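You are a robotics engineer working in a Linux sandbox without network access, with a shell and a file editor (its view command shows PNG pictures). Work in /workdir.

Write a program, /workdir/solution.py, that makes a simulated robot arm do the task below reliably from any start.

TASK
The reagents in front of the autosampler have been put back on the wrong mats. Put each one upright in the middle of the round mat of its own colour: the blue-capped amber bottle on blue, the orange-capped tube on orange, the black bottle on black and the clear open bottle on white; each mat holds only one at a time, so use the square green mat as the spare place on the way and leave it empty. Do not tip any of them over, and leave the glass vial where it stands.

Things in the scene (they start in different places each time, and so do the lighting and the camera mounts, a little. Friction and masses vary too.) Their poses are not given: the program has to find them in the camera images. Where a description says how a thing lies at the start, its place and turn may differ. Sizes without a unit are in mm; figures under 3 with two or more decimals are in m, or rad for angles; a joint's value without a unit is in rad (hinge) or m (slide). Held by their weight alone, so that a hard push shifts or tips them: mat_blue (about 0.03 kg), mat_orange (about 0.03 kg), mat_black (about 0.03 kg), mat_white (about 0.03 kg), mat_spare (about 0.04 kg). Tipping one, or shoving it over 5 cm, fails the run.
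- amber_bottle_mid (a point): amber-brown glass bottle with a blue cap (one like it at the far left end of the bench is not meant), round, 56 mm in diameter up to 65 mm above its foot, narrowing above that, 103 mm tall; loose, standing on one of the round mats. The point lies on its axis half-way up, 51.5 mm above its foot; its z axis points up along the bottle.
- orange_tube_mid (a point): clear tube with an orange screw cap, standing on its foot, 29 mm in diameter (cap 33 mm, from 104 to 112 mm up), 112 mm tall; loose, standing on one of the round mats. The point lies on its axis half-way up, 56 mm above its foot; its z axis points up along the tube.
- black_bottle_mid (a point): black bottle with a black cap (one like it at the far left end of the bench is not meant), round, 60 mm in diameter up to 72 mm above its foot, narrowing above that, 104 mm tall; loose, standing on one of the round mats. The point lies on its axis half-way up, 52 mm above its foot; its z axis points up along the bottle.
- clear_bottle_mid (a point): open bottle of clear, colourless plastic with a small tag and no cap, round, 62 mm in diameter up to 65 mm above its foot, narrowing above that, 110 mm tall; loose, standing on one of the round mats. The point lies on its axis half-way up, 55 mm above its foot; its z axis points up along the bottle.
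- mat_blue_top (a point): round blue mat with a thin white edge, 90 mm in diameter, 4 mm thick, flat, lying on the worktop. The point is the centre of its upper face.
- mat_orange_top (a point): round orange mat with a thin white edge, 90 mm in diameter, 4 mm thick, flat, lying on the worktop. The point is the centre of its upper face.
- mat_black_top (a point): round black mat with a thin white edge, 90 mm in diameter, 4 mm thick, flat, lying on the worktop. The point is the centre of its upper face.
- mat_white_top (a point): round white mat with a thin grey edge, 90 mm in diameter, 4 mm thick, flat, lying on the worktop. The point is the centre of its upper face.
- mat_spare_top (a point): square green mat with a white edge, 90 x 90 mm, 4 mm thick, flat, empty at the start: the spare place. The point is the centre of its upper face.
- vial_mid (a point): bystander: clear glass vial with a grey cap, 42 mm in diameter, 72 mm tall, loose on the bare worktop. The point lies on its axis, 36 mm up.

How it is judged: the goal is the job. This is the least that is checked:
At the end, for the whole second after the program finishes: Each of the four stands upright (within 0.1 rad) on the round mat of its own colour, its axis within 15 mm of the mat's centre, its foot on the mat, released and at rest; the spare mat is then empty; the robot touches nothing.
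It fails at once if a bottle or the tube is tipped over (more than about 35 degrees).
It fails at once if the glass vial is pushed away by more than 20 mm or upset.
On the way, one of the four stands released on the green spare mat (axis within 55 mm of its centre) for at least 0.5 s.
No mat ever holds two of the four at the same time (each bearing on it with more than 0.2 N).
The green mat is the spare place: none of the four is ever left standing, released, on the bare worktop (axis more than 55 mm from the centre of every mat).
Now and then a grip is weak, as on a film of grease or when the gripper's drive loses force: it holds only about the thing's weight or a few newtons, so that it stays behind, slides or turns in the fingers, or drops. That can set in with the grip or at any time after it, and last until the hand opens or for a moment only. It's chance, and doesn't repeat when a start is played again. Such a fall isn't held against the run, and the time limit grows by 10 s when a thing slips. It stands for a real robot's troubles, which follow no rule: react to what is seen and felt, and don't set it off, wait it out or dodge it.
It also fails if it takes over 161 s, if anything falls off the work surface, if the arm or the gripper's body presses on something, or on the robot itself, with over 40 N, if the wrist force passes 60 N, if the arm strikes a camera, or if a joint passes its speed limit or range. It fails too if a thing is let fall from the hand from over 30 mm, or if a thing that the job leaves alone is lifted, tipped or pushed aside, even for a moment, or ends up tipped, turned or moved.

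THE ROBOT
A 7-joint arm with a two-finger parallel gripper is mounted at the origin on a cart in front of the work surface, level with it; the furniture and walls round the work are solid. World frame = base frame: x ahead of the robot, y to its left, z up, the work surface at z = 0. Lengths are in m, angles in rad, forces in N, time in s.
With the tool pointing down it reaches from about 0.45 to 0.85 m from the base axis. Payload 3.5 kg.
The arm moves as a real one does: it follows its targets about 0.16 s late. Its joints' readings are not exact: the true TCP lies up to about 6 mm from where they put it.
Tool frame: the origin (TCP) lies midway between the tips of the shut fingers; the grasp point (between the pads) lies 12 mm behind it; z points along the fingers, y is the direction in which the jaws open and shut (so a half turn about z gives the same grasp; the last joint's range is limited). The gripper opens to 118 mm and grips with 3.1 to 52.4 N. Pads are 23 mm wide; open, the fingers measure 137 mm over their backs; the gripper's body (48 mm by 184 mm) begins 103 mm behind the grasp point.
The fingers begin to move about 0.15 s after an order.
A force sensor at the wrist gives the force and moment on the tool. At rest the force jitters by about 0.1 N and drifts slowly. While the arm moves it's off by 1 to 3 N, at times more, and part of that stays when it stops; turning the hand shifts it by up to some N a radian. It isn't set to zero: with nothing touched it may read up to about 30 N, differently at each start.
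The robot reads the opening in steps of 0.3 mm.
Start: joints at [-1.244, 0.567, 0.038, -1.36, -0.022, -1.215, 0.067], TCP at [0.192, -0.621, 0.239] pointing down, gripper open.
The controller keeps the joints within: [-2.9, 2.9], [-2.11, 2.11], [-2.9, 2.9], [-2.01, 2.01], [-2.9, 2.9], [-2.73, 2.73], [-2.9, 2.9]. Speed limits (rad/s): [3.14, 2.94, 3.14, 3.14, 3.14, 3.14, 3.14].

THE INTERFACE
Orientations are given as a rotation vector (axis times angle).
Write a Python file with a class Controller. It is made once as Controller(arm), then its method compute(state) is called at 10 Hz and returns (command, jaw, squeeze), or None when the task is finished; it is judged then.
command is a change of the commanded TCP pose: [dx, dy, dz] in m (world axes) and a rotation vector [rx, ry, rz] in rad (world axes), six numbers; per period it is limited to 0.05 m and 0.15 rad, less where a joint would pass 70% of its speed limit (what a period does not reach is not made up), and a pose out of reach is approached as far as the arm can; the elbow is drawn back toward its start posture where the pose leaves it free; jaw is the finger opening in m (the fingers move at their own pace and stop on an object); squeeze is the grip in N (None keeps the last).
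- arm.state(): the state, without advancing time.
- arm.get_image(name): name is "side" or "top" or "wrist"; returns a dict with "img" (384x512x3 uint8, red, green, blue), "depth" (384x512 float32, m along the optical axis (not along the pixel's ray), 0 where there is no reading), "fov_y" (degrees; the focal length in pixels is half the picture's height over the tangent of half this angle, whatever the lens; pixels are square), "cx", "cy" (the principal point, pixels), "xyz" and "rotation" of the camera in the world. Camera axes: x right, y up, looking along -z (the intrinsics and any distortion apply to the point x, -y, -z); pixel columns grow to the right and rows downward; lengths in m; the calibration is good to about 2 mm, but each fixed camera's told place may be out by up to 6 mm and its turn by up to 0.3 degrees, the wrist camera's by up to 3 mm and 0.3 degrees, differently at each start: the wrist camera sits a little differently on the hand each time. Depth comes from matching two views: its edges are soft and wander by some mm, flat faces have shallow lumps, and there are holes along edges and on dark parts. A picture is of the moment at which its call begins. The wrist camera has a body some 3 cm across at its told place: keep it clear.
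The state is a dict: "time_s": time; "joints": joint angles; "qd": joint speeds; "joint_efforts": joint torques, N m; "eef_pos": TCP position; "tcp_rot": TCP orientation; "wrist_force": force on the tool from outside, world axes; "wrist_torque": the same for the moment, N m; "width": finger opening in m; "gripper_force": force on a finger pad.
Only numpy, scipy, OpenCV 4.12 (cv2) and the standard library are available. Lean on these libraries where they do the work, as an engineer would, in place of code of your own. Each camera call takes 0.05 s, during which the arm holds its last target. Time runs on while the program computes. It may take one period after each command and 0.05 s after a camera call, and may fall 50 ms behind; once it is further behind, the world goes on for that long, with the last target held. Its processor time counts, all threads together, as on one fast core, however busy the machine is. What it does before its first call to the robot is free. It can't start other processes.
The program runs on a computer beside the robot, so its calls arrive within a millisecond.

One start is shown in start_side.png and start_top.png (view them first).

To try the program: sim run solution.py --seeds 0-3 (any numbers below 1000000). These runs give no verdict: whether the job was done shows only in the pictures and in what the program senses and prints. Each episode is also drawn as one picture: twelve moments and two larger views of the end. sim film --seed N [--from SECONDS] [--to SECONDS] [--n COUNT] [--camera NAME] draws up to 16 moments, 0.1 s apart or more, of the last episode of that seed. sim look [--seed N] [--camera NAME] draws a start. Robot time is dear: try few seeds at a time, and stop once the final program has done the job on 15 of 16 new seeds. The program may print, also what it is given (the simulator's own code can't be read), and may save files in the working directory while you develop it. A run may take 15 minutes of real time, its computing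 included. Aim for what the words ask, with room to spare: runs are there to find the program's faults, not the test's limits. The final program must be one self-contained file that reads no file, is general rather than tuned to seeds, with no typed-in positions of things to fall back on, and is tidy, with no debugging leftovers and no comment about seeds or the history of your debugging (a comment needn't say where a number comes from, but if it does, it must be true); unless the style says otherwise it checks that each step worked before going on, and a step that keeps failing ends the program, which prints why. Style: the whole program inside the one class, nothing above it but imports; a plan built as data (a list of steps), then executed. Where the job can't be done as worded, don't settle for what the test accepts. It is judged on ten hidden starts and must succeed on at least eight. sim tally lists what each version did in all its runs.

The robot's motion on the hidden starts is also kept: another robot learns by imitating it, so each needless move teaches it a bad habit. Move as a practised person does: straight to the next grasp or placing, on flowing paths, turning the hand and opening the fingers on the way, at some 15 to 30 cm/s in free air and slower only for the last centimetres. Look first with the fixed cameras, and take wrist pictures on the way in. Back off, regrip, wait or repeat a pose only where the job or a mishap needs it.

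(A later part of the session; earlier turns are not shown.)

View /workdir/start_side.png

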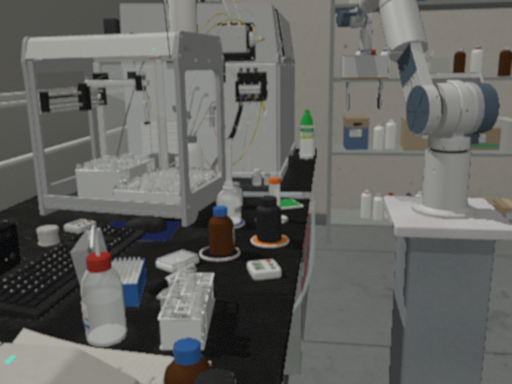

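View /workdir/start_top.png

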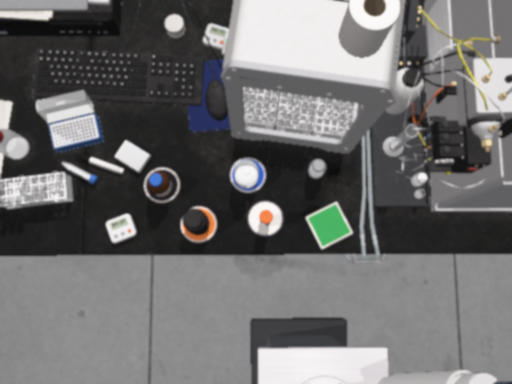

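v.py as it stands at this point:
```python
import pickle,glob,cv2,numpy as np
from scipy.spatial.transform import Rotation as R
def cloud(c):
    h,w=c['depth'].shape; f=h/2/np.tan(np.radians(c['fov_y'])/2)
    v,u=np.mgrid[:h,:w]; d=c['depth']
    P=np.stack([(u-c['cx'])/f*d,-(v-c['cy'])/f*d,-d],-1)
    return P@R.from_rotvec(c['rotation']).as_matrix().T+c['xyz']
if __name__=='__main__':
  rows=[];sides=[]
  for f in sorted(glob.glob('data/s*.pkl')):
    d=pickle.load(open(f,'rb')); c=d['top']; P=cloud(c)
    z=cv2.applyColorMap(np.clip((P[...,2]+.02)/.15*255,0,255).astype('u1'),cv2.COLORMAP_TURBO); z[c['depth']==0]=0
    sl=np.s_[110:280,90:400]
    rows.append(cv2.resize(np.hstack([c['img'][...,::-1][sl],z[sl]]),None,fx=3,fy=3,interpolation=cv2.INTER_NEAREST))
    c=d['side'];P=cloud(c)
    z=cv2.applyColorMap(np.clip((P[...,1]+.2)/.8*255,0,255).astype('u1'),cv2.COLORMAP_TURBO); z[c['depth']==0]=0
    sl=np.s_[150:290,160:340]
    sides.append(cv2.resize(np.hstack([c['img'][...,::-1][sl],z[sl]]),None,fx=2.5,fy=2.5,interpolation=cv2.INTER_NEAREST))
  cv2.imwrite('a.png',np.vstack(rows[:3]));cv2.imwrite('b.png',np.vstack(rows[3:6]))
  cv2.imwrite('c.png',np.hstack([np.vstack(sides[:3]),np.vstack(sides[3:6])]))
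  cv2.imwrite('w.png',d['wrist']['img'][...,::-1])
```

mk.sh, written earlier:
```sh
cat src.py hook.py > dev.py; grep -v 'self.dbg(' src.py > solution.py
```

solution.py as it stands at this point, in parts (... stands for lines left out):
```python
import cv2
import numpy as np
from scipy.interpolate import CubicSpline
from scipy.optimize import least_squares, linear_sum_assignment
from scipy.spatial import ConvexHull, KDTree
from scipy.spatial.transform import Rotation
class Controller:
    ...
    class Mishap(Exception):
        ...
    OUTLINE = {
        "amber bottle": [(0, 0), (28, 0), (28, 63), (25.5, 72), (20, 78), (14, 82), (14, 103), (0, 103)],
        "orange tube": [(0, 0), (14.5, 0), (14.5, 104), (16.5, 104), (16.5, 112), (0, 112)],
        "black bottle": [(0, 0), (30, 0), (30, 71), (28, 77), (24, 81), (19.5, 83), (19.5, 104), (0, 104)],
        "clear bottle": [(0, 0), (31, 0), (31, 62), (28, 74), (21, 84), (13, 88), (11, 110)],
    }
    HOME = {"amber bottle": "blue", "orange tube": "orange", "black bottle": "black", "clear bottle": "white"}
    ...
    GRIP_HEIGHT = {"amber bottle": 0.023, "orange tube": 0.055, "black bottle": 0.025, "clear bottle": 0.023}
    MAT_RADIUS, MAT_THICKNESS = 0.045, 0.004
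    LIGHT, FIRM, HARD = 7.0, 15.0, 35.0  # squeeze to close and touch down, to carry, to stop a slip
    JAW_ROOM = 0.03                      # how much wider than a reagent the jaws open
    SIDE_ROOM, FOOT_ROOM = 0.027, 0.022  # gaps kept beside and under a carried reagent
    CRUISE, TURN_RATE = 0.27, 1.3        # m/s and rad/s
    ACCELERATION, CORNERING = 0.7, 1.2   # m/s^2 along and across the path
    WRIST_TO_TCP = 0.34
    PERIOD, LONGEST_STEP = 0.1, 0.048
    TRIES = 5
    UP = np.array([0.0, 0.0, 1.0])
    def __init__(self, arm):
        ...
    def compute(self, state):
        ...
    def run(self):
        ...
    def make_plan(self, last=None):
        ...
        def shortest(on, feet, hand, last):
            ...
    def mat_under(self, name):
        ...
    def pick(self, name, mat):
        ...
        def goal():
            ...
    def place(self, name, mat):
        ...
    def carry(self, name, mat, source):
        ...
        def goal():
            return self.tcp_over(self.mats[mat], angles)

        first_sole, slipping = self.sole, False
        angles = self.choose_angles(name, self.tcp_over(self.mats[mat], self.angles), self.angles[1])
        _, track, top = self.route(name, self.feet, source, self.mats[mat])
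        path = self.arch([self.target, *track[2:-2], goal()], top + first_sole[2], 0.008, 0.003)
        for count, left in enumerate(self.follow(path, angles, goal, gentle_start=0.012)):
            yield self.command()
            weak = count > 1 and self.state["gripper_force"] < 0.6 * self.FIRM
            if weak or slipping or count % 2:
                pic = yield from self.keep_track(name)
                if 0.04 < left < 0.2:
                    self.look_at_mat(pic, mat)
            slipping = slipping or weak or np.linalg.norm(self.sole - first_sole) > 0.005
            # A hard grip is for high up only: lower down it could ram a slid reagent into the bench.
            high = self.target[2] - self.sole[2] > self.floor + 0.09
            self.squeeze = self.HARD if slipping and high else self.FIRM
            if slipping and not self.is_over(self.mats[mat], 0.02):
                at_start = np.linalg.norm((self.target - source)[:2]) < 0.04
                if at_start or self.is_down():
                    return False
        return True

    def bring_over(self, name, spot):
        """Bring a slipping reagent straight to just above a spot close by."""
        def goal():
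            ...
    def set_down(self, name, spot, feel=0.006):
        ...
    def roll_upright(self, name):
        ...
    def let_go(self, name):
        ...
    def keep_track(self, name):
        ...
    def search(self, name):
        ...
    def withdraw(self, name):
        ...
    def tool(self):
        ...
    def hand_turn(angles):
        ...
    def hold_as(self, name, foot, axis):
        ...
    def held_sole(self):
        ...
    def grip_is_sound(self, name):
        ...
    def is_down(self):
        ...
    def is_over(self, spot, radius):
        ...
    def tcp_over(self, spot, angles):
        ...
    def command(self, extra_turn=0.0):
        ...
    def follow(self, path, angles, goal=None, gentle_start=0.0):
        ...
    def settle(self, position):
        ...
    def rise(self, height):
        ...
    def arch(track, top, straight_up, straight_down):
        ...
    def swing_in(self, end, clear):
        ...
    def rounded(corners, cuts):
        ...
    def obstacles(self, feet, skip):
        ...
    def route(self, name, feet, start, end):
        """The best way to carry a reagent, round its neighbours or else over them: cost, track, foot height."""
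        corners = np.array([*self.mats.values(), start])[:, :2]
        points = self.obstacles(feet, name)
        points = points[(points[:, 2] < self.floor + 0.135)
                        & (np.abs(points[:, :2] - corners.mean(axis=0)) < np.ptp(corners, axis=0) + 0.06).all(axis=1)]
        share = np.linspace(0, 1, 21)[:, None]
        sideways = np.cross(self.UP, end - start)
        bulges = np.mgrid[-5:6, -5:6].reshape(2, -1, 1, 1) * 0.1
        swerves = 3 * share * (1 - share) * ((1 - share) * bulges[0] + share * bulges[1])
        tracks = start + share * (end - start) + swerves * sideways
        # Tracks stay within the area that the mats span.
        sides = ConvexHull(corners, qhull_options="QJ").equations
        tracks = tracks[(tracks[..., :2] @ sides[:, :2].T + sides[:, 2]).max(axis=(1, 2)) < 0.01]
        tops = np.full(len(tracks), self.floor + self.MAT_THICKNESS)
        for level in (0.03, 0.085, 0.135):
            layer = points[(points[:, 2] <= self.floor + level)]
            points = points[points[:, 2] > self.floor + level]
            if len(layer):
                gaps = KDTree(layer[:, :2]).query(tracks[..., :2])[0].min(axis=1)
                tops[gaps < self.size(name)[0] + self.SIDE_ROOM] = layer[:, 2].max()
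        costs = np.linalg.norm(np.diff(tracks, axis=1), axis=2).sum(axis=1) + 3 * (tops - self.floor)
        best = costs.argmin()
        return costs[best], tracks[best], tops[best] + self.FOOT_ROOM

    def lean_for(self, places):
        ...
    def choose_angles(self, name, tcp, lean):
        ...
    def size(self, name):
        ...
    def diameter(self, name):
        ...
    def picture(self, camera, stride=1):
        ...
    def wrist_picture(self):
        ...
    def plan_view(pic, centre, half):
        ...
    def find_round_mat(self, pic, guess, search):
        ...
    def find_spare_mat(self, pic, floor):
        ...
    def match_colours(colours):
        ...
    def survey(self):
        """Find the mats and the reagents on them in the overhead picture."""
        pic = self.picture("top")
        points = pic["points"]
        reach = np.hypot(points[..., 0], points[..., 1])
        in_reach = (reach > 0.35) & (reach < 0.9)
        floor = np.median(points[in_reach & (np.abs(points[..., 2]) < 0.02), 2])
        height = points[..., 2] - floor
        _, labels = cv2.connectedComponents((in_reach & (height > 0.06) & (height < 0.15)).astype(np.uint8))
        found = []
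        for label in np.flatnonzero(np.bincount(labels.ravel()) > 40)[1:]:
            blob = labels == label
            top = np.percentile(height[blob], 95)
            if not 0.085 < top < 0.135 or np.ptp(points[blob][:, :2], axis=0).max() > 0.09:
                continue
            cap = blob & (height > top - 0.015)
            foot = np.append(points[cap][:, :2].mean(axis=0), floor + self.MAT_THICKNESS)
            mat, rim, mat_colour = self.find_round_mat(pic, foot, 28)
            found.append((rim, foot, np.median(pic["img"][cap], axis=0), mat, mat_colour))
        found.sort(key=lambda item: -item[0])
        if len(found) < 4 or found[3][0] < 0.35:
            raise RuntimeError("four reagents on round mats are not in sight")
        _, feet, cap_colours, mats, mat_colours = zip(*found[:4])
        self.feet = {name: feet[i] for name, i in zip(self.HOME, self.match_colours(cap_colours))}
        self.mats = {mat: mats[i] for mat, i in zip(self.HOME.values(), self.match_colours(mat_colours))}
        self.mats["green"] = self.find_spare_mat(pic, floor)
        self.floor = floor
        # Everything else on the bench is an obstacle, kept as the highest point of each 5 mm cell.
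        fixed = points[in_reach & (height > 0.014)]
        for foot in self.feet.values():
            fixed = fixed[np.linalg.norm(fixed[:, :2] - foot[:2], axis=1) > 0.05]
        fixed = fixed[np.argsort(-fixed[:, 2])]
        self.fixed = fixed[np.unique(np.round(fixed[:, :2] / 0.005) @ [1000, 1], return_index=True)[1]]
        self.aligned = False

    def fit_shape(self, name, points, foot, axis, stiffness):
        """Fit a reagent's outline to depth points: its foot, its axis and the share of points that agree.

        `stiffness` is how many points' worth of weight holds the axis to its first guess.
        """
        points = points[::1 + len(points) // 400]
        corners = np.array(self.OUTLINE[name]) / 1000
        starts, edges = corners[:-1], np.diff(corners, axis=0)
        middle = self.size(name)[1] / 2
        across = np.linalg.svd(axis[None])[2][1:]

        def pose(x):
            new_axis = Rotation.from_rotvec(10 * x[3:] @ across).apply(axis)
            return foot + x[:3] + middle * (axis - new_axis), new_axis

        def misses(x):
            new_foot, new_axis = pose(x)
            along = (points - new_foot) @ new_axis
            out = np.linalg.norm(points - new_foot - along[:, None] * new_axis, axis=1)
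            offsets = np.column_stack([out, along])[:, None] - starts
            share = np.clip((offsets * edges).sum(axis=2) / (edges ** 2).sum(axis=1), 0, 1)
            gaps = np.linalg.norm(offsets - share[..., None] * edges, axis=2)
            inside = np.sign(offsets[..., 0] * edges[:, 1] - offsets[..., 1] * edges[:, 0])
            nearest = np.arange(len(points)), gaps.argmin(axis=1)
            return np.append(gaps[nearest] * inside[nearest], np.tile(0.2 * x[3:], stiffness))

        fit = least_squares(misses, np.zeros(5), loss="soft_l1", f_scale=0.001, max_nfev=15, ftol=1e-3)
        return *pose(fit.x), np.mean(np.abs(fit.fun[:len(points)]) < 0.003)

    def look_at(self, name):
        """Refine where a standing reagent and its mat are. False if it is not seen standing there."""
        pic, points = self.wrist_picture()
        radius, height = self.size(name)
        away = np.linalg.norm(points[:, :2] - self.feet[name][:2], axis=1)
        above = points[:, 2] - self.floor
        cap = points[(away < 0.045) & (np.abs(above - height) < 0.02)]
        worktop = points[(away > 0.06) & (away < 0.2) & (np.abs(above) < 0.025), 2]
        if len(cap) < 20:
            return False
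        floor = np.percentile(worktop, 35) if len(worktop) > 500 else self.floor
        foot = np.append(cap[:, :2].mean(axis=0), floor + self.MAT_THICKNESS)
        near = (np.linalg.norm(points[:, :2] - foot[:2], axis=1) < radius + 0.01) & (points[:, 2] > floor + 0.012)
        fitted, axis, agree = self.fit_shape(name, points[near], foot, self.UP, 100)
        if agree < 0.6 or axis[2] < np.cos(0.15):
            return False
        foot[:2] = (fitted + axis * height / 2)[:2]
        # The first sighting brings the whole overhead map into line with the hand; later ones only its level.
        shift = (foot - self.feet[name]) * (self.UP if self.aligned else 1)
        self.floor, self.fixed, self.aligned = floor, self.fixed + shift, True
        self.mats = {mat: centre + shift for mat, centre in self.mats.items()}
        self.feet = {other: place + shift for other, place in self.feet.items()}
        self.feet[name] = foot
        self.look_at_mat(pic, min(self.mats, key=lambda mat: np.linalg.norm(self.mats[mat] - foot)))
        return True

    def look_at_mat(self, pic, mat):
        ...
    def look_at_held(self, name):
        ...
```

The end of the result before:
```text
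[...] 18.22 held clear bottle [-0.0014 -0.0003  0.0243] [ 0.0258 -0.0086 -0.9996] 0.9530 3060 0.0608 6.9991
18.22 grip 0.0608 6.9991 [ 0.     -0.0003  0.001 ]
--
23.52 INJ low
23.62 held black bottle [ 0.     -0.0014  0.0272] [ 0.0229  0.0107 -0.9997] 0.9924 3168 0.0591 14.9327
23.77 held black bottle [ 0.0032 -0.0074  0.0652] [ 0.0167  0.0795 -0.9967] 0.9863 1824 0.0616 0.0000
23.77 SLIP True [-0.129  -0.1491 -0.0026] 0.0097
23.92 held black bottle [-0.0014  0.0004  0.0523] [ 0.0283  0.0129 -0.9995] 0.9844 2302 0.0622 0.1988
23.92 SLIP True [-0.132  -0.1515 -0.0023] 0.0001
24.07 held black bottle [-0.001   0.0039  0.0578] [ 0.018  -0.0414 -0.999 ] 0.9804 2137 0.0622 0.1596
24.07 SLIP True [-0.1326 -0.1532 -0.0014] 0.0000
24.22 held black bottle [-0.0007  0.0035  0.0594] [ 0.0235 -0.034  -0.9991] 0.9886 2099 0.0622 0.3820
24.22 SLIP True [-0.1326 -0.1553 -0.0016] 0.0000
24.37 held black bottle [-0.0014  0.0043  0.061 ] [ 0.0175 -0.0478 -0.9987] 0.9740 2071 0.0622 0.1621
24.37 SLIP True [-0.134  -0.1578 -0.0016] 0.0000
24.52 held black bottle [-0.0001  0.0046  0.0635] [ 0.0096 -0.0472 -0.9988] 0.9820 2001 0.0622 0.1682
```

```bash
cd /workdir; sim film --seed 12 --from 27.2 --to 28.3 --n 8 --camera wrist; cat > t4.py <<'E'
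from v import *
from solution import Controller
class A:
    def get_image(s,n): return s.d[n]
ims=[]
for f in sorted(glob.glob('data/s*.pkl')):
    c=Controller(A());c.arm.d=pickle.load(open(f,'rb'));c.survey()
    ce=np.array([.53,.2,c.floor+.004]);im=(c.plan_view(c.picture('top'),ce,320)[0]*.5).astype('u1')[::-1,::-1,::-1].copy()
    px=lambda p:(int(round(320-(p[1]-ce[1])*1000)),int(round(320-(p[0]-ce[0])*1000)))
    for p in c.fixed:
        h=p[2]-c.floor;cv2.circle(im,px(p),2,(0,255,0) if h<.03 else (0,255,255) if h<.085 else (0,0,255) if h<.135 else (255,0,0),-1)
    ims.append(cv2.resize(im[170:470],None,fx=.75,fy=.75))
cv2.imwrite('a.png',np.vstack([np.hstack(ims[i:i+4]) for i in range(0,20,4)]))
E
python3 t4.py
```

View /workdir/a.png

View /workdir/pics/part_3_12.png

```text
picture: /workdir/pics/part_3_12.png
```

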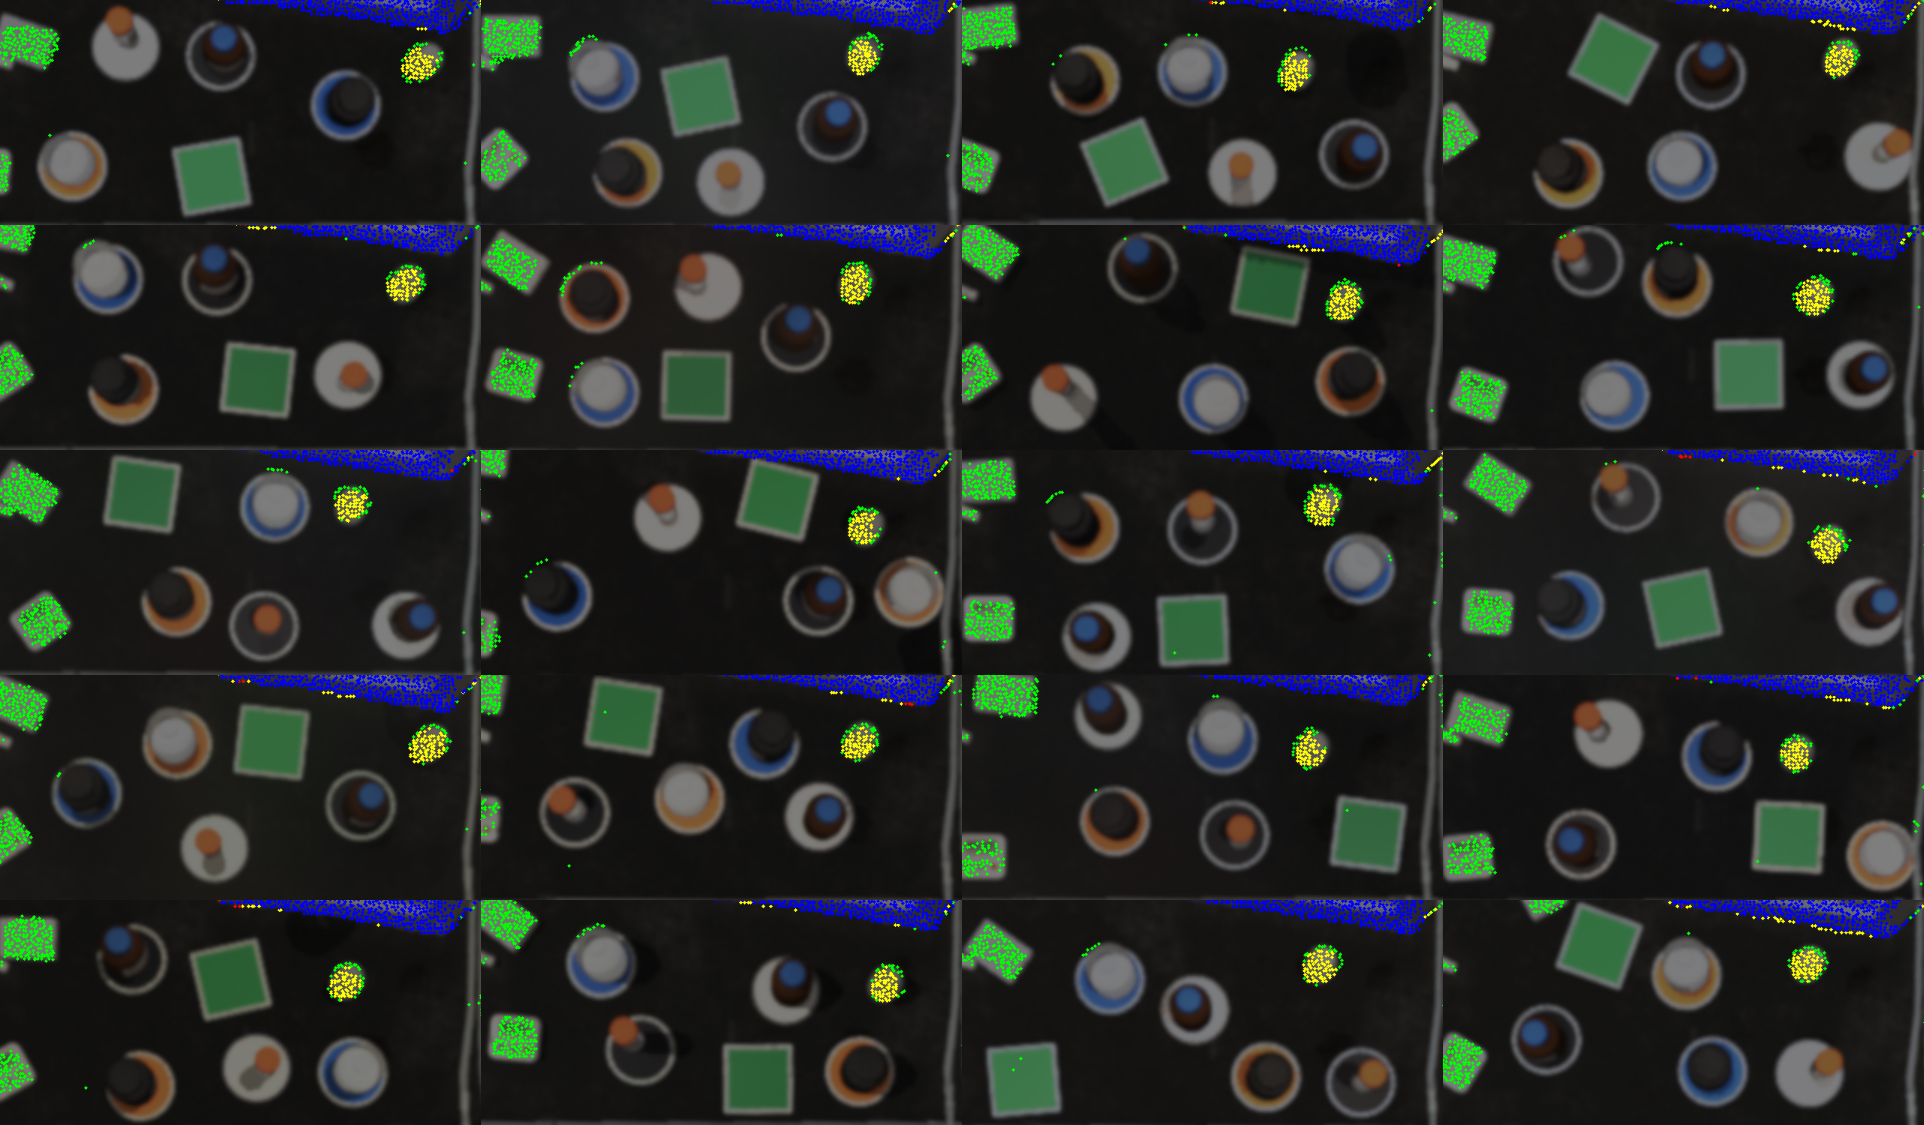

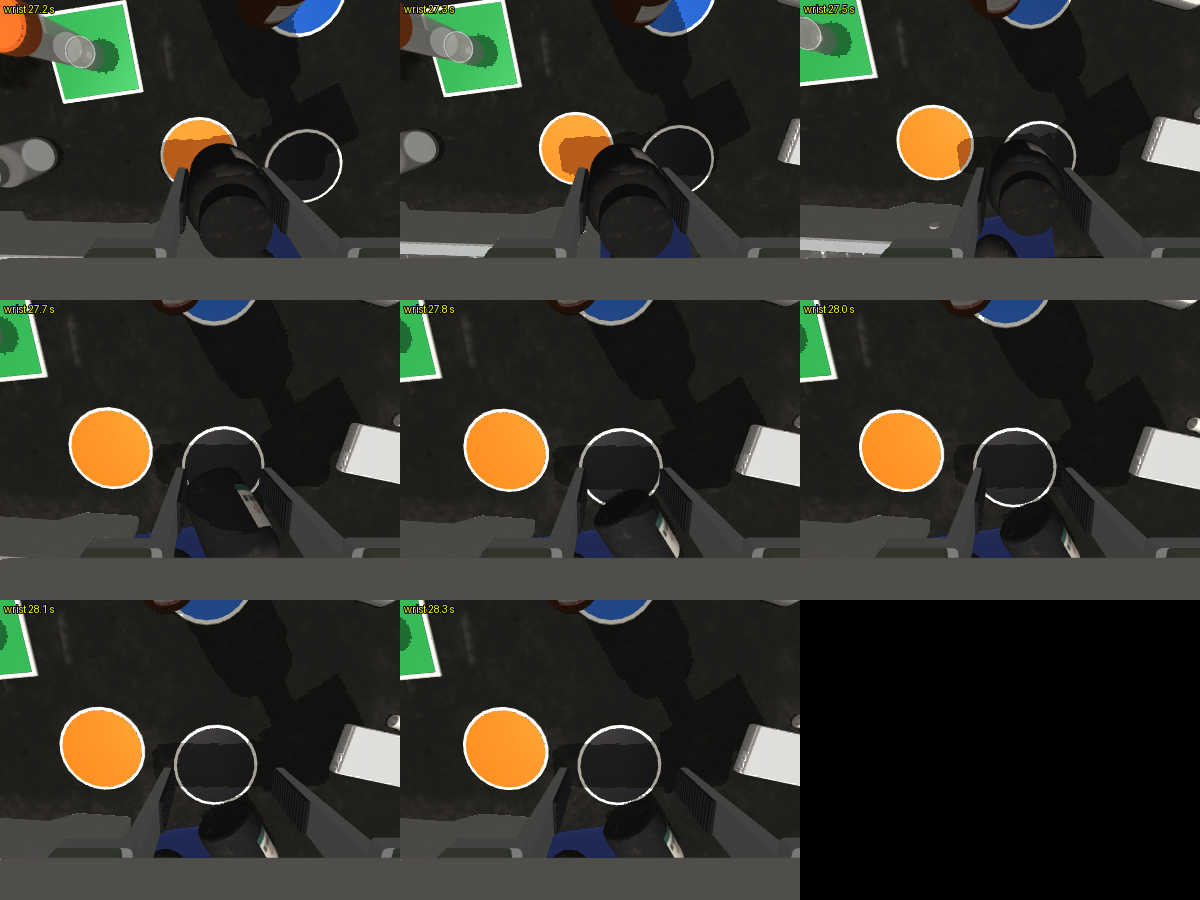

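```bash
cd /workdir; python3 - <<'E'
s=open('src.py').read()
def rep(a,b,n=1):
    global s
    assert s.count(a)==n,(a,s.count(a))
    s=s.replace(a,b)
def between(a,b,new):
    global s
    i=s.index(a);j=s.index(b,i);s=s[:i]+new+s[j:]
between("        self.floor = floor\n        # Everything","    def fit_shape",'''        self.floor, self.aligned = floor, False
        raised = cv2.morphologyEx((in_reach & (height > 0.014)).astype(np.uint8), cv2.MORPH_OPEN, np.ones((3, 3)))
        self.map_obstacles(points[raised > 0])

    def map_obstacles(self, points):
        """Keep the raised points that belong to other things than the reagents, the highest of each 5 mm cell."""
        away = KDTree([foot[:2] for foot in self.feet.values()]).query(points[:, :2])[0]
        # Soft depth edges leave a low skirt round each reagent.
        points = points[away > np.where(points[:, 2] < self.floor + 0.04, 0.065, 0.05)]
        points = points[np.argsort(-points[:, 2])]
        self.fixed = points[np.unique(np.round(points[:, :2] / 0.005) @ [1000, 1], return_index=True)[1]]

''')
rep('''        points = self.obstacles(feet, name)
        points = points[(points[:, 2] < self.floor + 0.135)
                        & (np.abs(points[:, :2] - corners.mean(axis=0)) < np.ptp(corners, axis=0) + 0.06).all(axis=1)]
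''','''        points = self.obstacles(feet, name)
        points = points[(np.abs(points[:, :2] - corners.mean(axis=0)) < np.ptp(corners, axis=0) + 0.06).all(axis=1)]
        too_tall = points[:, 2] > self.floor + 0.135
        walls = KDTree(points[too_tall, :2])
        points = points[~too_tall][walls.query(points[~too_tall, :2])[0] > 0.012]
''')
rep('''        best = costs.argmin()
''','''        costs += 20 * (0.06 - walls.query(tracks[..., :2])[0].min(axis=1, initial=0.06))
        best = costs.argmin()
''')
rep('''                    return False
        return True
''','''                    return False
            elif slipping and left == 0 and self.is_down():
                break
        return True
''')
open('src.py','w').write(s)
E
sh mk.sh; cat > t5.py <<'E'
from v import *
import time
from solution import Controller
class A:
    def get_image(s,n): return s.d[n]
ims=[];H=[]
for f in sorted(glob.glob('data/s*.pkl')):
    c=Controller(A());c.arm.d=pickle.load(open(f,'rb'));t=time.time();c.survey();c.target=c.arm.d['st']['eef_pos'];plan=c.make_plan();t=time.time()-t
    ce=np.array([.53,.2,c.floor+.004]);im=(c.plan_view(c.picture('top'),ce,320)[0]*.5).astype('u1')[::-1,::-1,::-1].copy()
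    px=lambda p:(int(round(320-(p[1]-ce[1])*1000)),int(round(320-(p[0]-ce[0])*1000)))
    for p in c.fixed:
        h=p[2]-c.floor;cv2.circle(im,px(p),2,(0,255,0) if h<.03 else (0,255,255) if h<.085 else (0,0,255) if h<.135 else (255,0,0),-1)
    hs=[]
    for st in plan:
        if st[0]=='place':
            _,tr,top=c.route(st[1],c.feet,c.feet[st[1]],c.mats[st[2]]);c.feet[st[1]]=c.mats[st[2]];hs.append(round((top-c.floor)*1000))
            cv2.polylines(im,[np.array([px(p) for p in tr])],0,(255,255,255) if hs[-1]<60 else (0,0,255),2)
    print(hs,round(t,2));H+=hs
    ims.append(cv2.resize(im[170:470],None,fx=.75,fy=.75))
print(np.mean(np.array(H)>60))
cv2.imwrite('a.png',np.vstack([np.hstack(ims[i:i+4]) for i in range(0,20,4)]))
E
python3 t5.py
```

View /workdir/a.png

```text
[26, 26, 26, 26, 26, 26] 0.48
[26, 138, 26, 138, 26] 0.37
[26, 26, 138, 26, 26] 0.34
[136, 26, 26, 26, 26] 0.4
[26, 138, 26, 26, 26] 0.31
[26, 138, 26, 26, 26] 0.3
[26, 26, 26, 26, 26] 0.34
[26, 138, 26, 26, 26, 26] 0.58
[138, 26, 26, 26, 26, 26] 0.44
[26, 26, 26, 26, 149, 107] 0.49
[26, 138, 26, 26, 26, 26] 0.51
[26, 26, 26, 26, 26] 0.35
[26, 149, 149, 26, 26, 26] 0.49
[26, 26, 26, 26, 26] 0.38
[26, 26, 136, 138, 26, 93] 0.46
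[26, 136, 26, 26, 26, 26] 0.49
[26, 26, 138, 26, 26] 0.39
[26, 136, 26, 26, 26, 26] 0.44
[136, 26, 26, 26, 26, 26] 0.45
[136, 26, 26, 26, 26, 26] 0.48
0.1891891891891892
```

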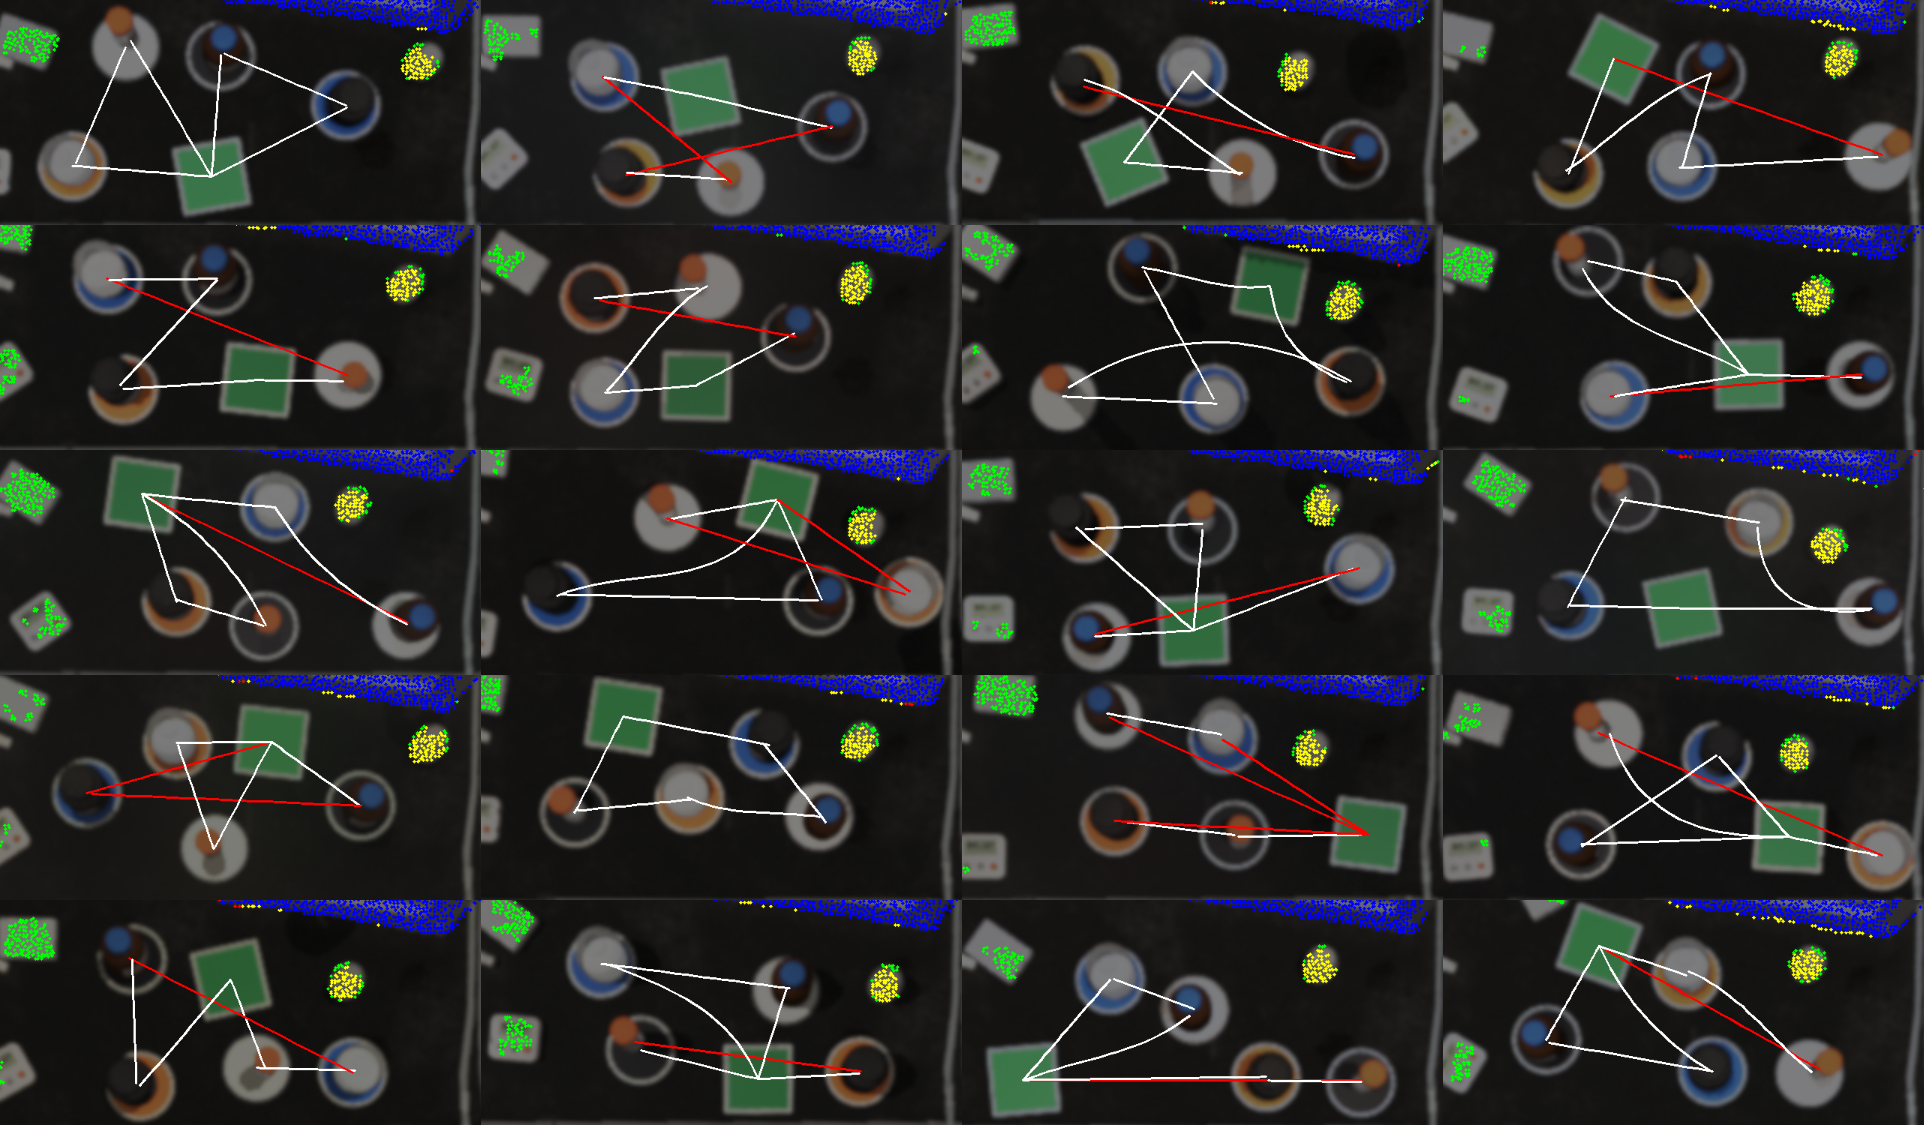

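```bash
cd /workdir; grep -n -i -E 'dbg|seed' solution.py; awk 'length>120' solution.py; md5sum solution.py; sim run solution.py --seeds 100-107
```

```text
c8910070138b828b0318eae1eb089710  solution.py
seed 100: ran (29.03 s, 0.18 s of it while the program computed)
  peaks (forces smoothed over 0.04 s; joint_speed as a share of its limit): {'wrist_N': 14.43, 'joint_speed': 0.3}
  printed:
    Done: each reagent was seen standing on its own mat.
seed 101: ran (34.46 s, 0.21 s of it while the program computed)
  peaks (forces smoothed over 0.04 s; joint_speed as a share of its limit): {'wrist_N': 14.89, 'joint_speed': 0.28}
  printed:
    Done: each reagent was seen standing on its own mat.
seed 102: ran (29.68 s, 0.13 s of it while the program computed)
  peaks (forces smoothed over 0.04 s; joint_speed as a share of its limit): {'wrist_N': 18.09, 'joint_speed': 0.34}
  printed:
    Done: each reagent was seen standing on its own mat.
seed 103: ran (35.97 s, 0.22 s of it while the program computed)
  peaks (forces smoothed over 0.04 s; joint_speed as a share of its limit): {'wrist_N': 21.31, 'joint_speed': 0.36}
  printed:
    Done: each reagent was seen standing on its own mat.
seed 104: ran (32.56 s, 0.16 s of it while the program computed)
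  peaks (forces smoothed over 0.04 s; joint_speed as a share of its limit): {'wrist_N': 15.65, 'joint_speed': 0.33}
  printed:
    16.6 s: the amber bottle slipped and was put down to be gripped anew
    Done: each reagent was seen standing on its own mat.
seed 105: ran (36.84 s, 0.19 s of it while the program computed)
  peaks (forces smoothed over 0.04 s; joint_speed as a share of its limit): {'wrist_N': 15.45, 'joint_speed': 0.3}
  printed:
    Done: each reagent was seen standing on its own mat.
seed 106: ran (35.88 s, 0.12 s of it while the program computed)
  peaks (forces smoothed over 0.04 s; joint_speed as a share of its limit): {'wrist_N': 12.98, 'joint_speed': 0.31}
  printed:
    Done: each reagent was seen standing on its own mat.
seed 107: ran (30.02 s, 0.12 s of it while the program computed)
  peaks (forces smoothed over 0.04 s; joint_speed as a share of its limit): {'wrist_N': 14.46, 'joint_speed': 0.27}
  printed:
    Done: each reagent was seen standing on its own mat.
seed 100 drawn, picture: /workdir/pics/film_56_100.png
seed 101 drawn, picture: /workdir/pics/film_56_101.png
seed 102 drawn, picture: /workdir/pics/film_56_102.png
seed 103 drawn, picture: /workdir/pics/film_56_103.png
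seed 104 drawn, picture: /workdir/pics/film_56_104.png
seed 105 drawn, picture: /workdir/pics/film_56_105.png
seed 106 drawn, picture: /workdir/pics/film_56_106.png
seed 107 drawn, picture: /workdir/pics/film_56_107.png
8 run
```

```bash
cd /workdir; sim run solution.py --seeds 108-115 | grep -v drawn; cat > ends.py <<'E'
import cv2,glob,numpy as np
for k,r in(('a',range(100,108)),('b',range(108,116))):
    ims=[]
    for s in r:
        im=cv2.imread(glob.glob('pics/film_*_%d.png'%s)[0]);e=np.hstack([im[675:1060,:600],im[790:982,730:1060].repeat(2,0).repeat(2,1)[:384].copy()[np.r_[:384,383]][:,:]]);cv2.putText(e,str(s),(500,30),0,1,(0,255,255),2);ims.append(cv2.resize(e,None,fx=.78,fy=.78))
    cv2.imwrite(k+'.png',np.vstack([np.hstack(ims[i:i+2]) for i in range(0,8,2)]))
E
python3 ends.py; cat > vial.py <<'E'
from v import *
for f in sorted(glob.glob('old/*.pkl')):
    L,P,T=pickle.load(open(f,'rb'));out=[]
    for p in(P[0][2],P[-2][2]):
        X=cloud(p);fl=np.median(X[...,2][(abs(X[...,2])<.02)&(X[...,0]>.4)]);h=X[...,2]-fl
        m=((h>.05)&(h<.14)&(X[...,0]>.5)&(X[...,0]<.635)&(X[...,1]>-.08)&(X[...,1]<.12)).astype('u1')
        n,l=cv2.connectedComponents(m);out.append([X[l==i][:,:2].mean(0) for i in range(1,n) if (l==i).sum()>80 and h[l==i].max()<.088])
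    print(f,[round(1e3*np.linalg.norm(a-b),1) for a in out[0] for b in out[1]])
E
python3 vial.py
```

View /workdir/a.png

View /workdir/b.png

```text
seed 108: ran (30.19 s, 0.14 s of it while the program computed)
  peaks (forces smoothed over 0.04 s; joint_speed as a share of its limit): {'wrist_N': 18.03, 'joint_speed': 0.33}
  printed:
    Done: each reagent was seen standing on its own mat.
seed 109: ran (30.78 s, 0.13 s of it while the program computed)
  peaks (forces smoothed over 0.04 s; joint_speed as a share of its limit): {'wrist_N': 14.85, 'joint_speed': 0.29}
  printed:
    Done: each reagent was seen standing on its own mat.
seed 110: ran (29.63 s, 0.13 s of it while the program computed)
  peaks (forces smoothed over 0.04 s; joint_speed as a share of its limit): {'wrist_N': 21.66, 'joint_speed': 0.3}
  printed:
    Done: each reagent was seen standing on its own mat.
seed 111: ran (35.67 s, 0.17 s of it while the program computed)
  peaks (forces smoothed over 0.04 s; joint_speed as a share of its limit): {'wrist_N': 17.64, 'joint_speed': 0.34}
  printed:
    Done: each reagent was seen standing on its own mat.
seed 112: ran (29.51 s, 0.11 s of it while the program computed)
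  peaks (forces smoothed over 0.04 s; joint_speed as a share of its limit): {'wrist_N': 24.07, 'joint_speed': 0.44}
  printed:
    Done: each reagent was seen standing on its own mat.
seed 113: ran (29.11 s, 0.11 s of it while the program computed)
  peaks (forces smoothed over 0.04 s; joint_speed as a share of its limit): {'wrist_N': 14.72, 'joint_speed': 0.28}
  printed:
    Done: each reagent was seen standing on its own mat.
seed 114: ran (30.33 s, 0.13 s of it while the program computed)
  peaks (forces smoothed over 0.04 s; joint_speed as a share of its limit): {'wrist_N': 20.05, 'joint_speed': 0.27}
  printed:
    Done: each reagent was seen standing on its own mat.
seed 115: ran (35.23 s, 0.17 s of it while the program computed)
  peaks (forces smoothed over 0.04 s; joint_speed as a share of its limit): {'wrist_N': 24.51, 'joint_speed': 0.38}
  printed:
    Done: each reagent was seen standing on its own mat.
8 run
old/12152.pkl [np.float64(0.6)]
old/14180.pkl [np.float64(2.4)]
old/18555.pkl [np.float64(1.2)]
old/22899.pkl [np.float64(1.5)]
old/31471.pkl [np.float64(2.3)]
old/35268.pkl []
old/42644.pkl [np.float64(4.1)]
old/71197.pkl [np.float64(2.4)]
```

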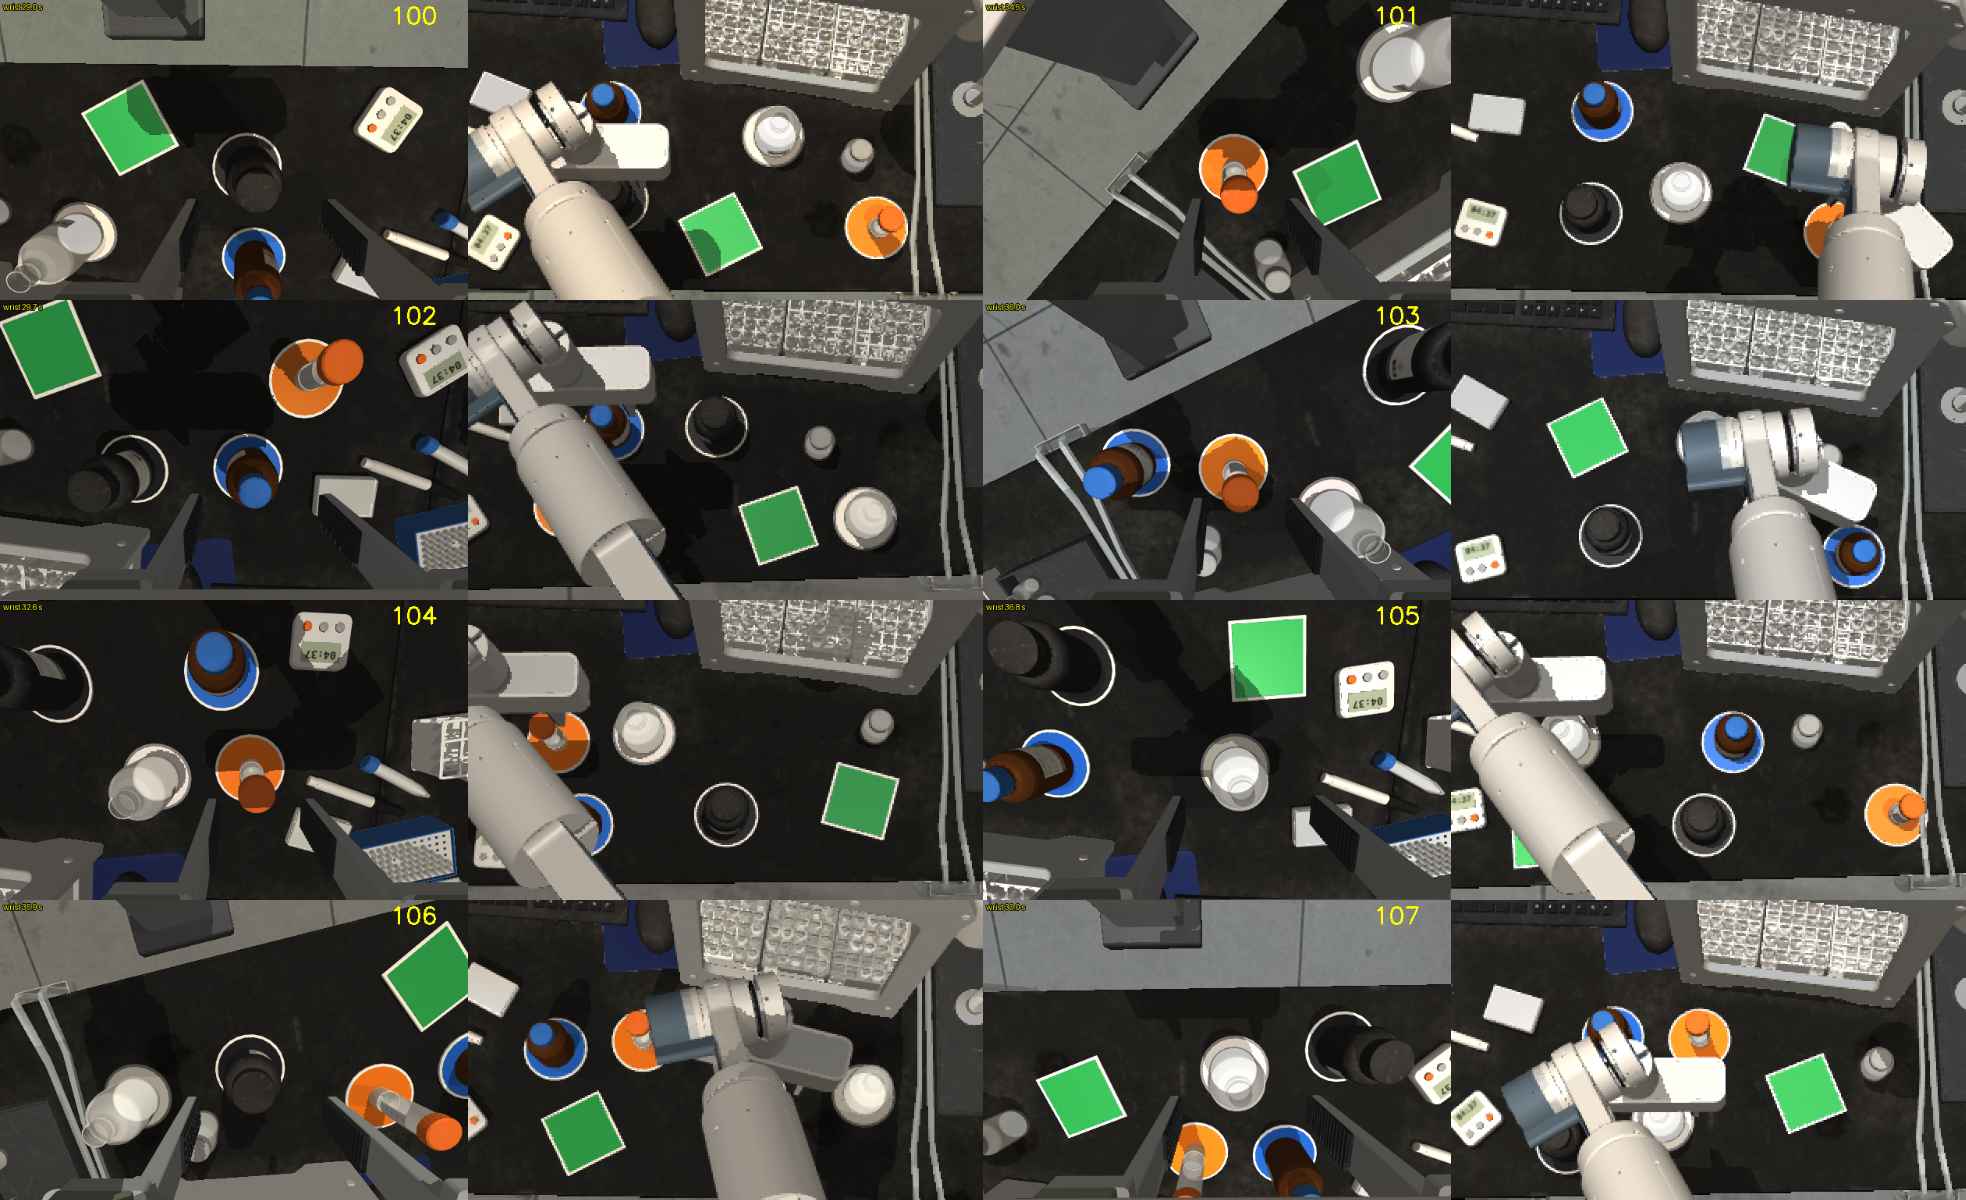

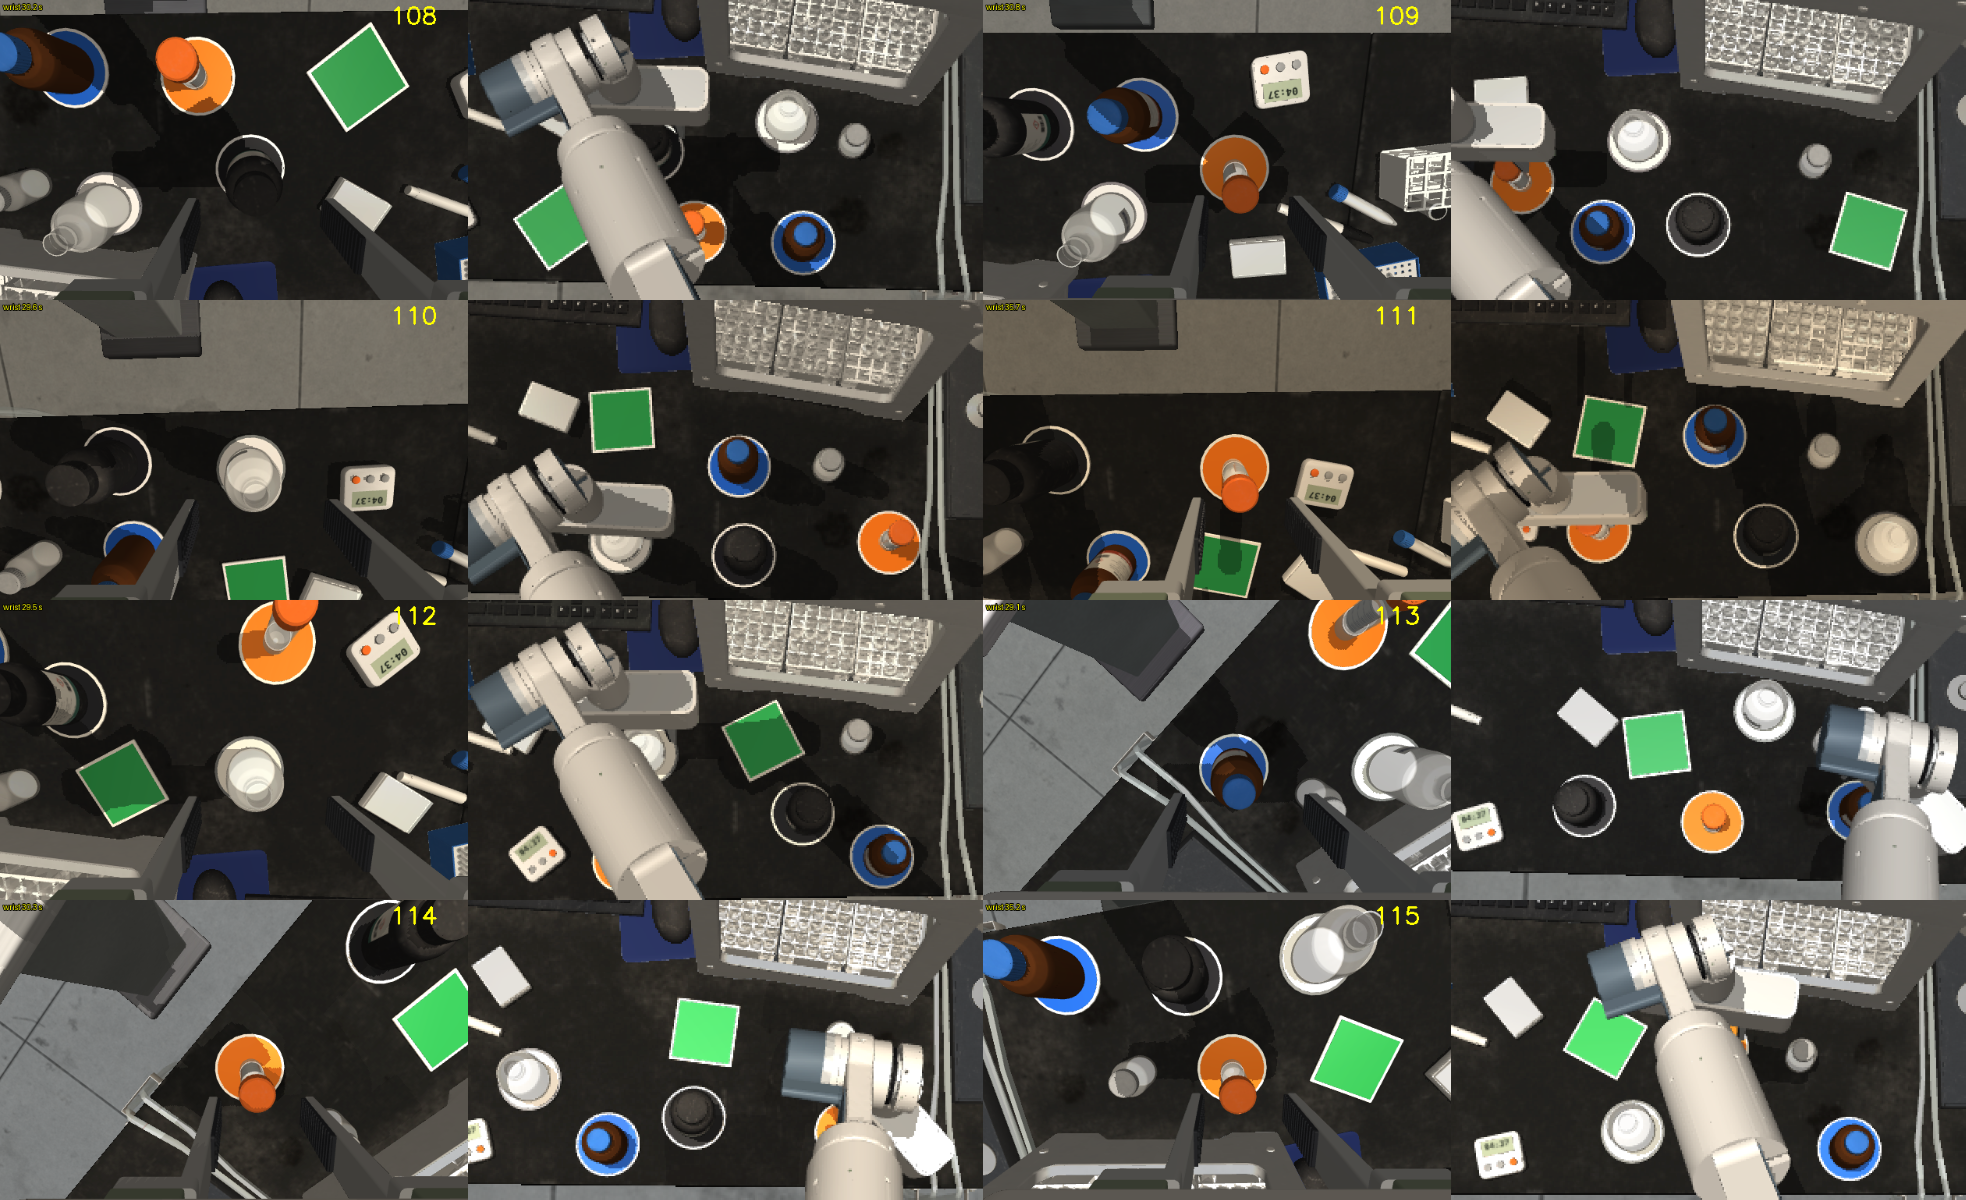

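```bash
cd /workdir; cat > vial.py <<'E'
from v import *
for f in sorted(glob.glob('old/*.pkl')):
    L,P,T=pickle.load(open(f,'rb'));p,q=P[0][2],P[-2][2]
    X=cloud(p);fl=np.median(X[...,2][(abs(X[...,2])<.02)&(X[...,0]>.4)]);h=X[...,2]-fl
    n,l=cv2.connectedComponents(((h>.05)&(h<.14)&(X[...,0]>.5)&(X[...,0]<.635)&(X[...,1]>-.08)&(X[...,1]<.12)).astype('u1'))
    for i in range(1,n):
        if (l==i).sum()>80 and h[l==i].max()<.088:
            r,c=np.argwhere(l==i).mean(0).astype(int);a,b=[z['img'][r-14:r+15,c-14:c+15].mean(2).astype('f4') for z in(p,q)]
            try: cc,w=cv2.findTransformECC(a,b,np.eye(2,3,dtype='f4'),cv2.MOTION_TRANSLATION);print(f,'match %.3f shift %.2f mm'%(cc,2.4*np.hypot(*w[:,2])))
            except cv2.error: print(f,'hidden')
E
python3 vial.py; md5sum solution.py; sim tally
```

```text
old/12152.pkl match 1.000 shift 0.16 mm
old/14180.pkl match 1.000 shift 0.05 mm
old/18555.pkl match 1.000 shift 0.04 mm
old/22899.pkl match 1.000 shift 0.11 mm
old/31471.pkl match 1.000 shift 0.03 mm
old/35268.pkl match 0.744 shift 5.29 mm
old/42644.pkl match 1.000 shift 0.13 mm
old/71197.pkl match 1.000 shift 0.07 mm
c8910070138b828b0318eae1eb089710  solution.py
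versions 1-4: 22 runs
version 5, dev.py: 2 runs, on seeds 0-1; peak wrist force 41 N, highest fall 0 mm, largest shift of a thing to be left alone 0 mm
version 6, dev.py: 8 runs, on seeds 2-9; peak wrist force 28 N, highest fall 0 mm, largest shift of a thing to be left alone 0 mm
version 7, dev.py: 8 runs, on seeds 10-17; peak wrist force 25 N, highest fall 0 mm, largest shift of a thing to be left alone 0 mm
version 8, fault.py: 1 runs, on seeds 10; peak wrist force 15 N, highest fall 0 mm, largest shift of a thing to be left alone 0 mm
version 9, dev.py: 1 runs, on seeds 14; peak wrist force 14 N, highest fall 0 mm, largest shift of a thing to be left alone 0 mm
version 10, fault2.py: 1 runs, on seeds 13; peak wrist force 10 N, highest fall 103 mm, largest shift of a thing to be left alone 0 mm
version 11, fault.py: 1 runs, on seeds 10; peak wrist force 60 N, highest fall 21 mm, largest shift of a thing to be left alone 0 mm
version 12, fault2.py: 1 runs, on seeds 16; peak wrist force 42 N, highest fall 30 mm, largest shift of a thing to be left alone 0 mm
version 13, fault.py: 1 runs, on seeds 10; peak wrist force 22 N, highest fall 28 mm, largest shift of a thing to be left alone 0 mm
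version 14, fault.py: 1 runs, on seeds 12; peak wrist force 15 N, highest fall 34 mm, largest shift of a thing to be left alone 0 mm
version 15, fault2.py: 1 runs, on seeds 16; peak wrist force 27 N, highest fall 37 mm, largest shift of a thing to be left alone 1 mm
version 16, solution.py as it stands: 16 runs, on seeds 100-115; peak wrist force 24 N, highest fall 0 mm, largest shift of a thing to be left alone 0 mm
```

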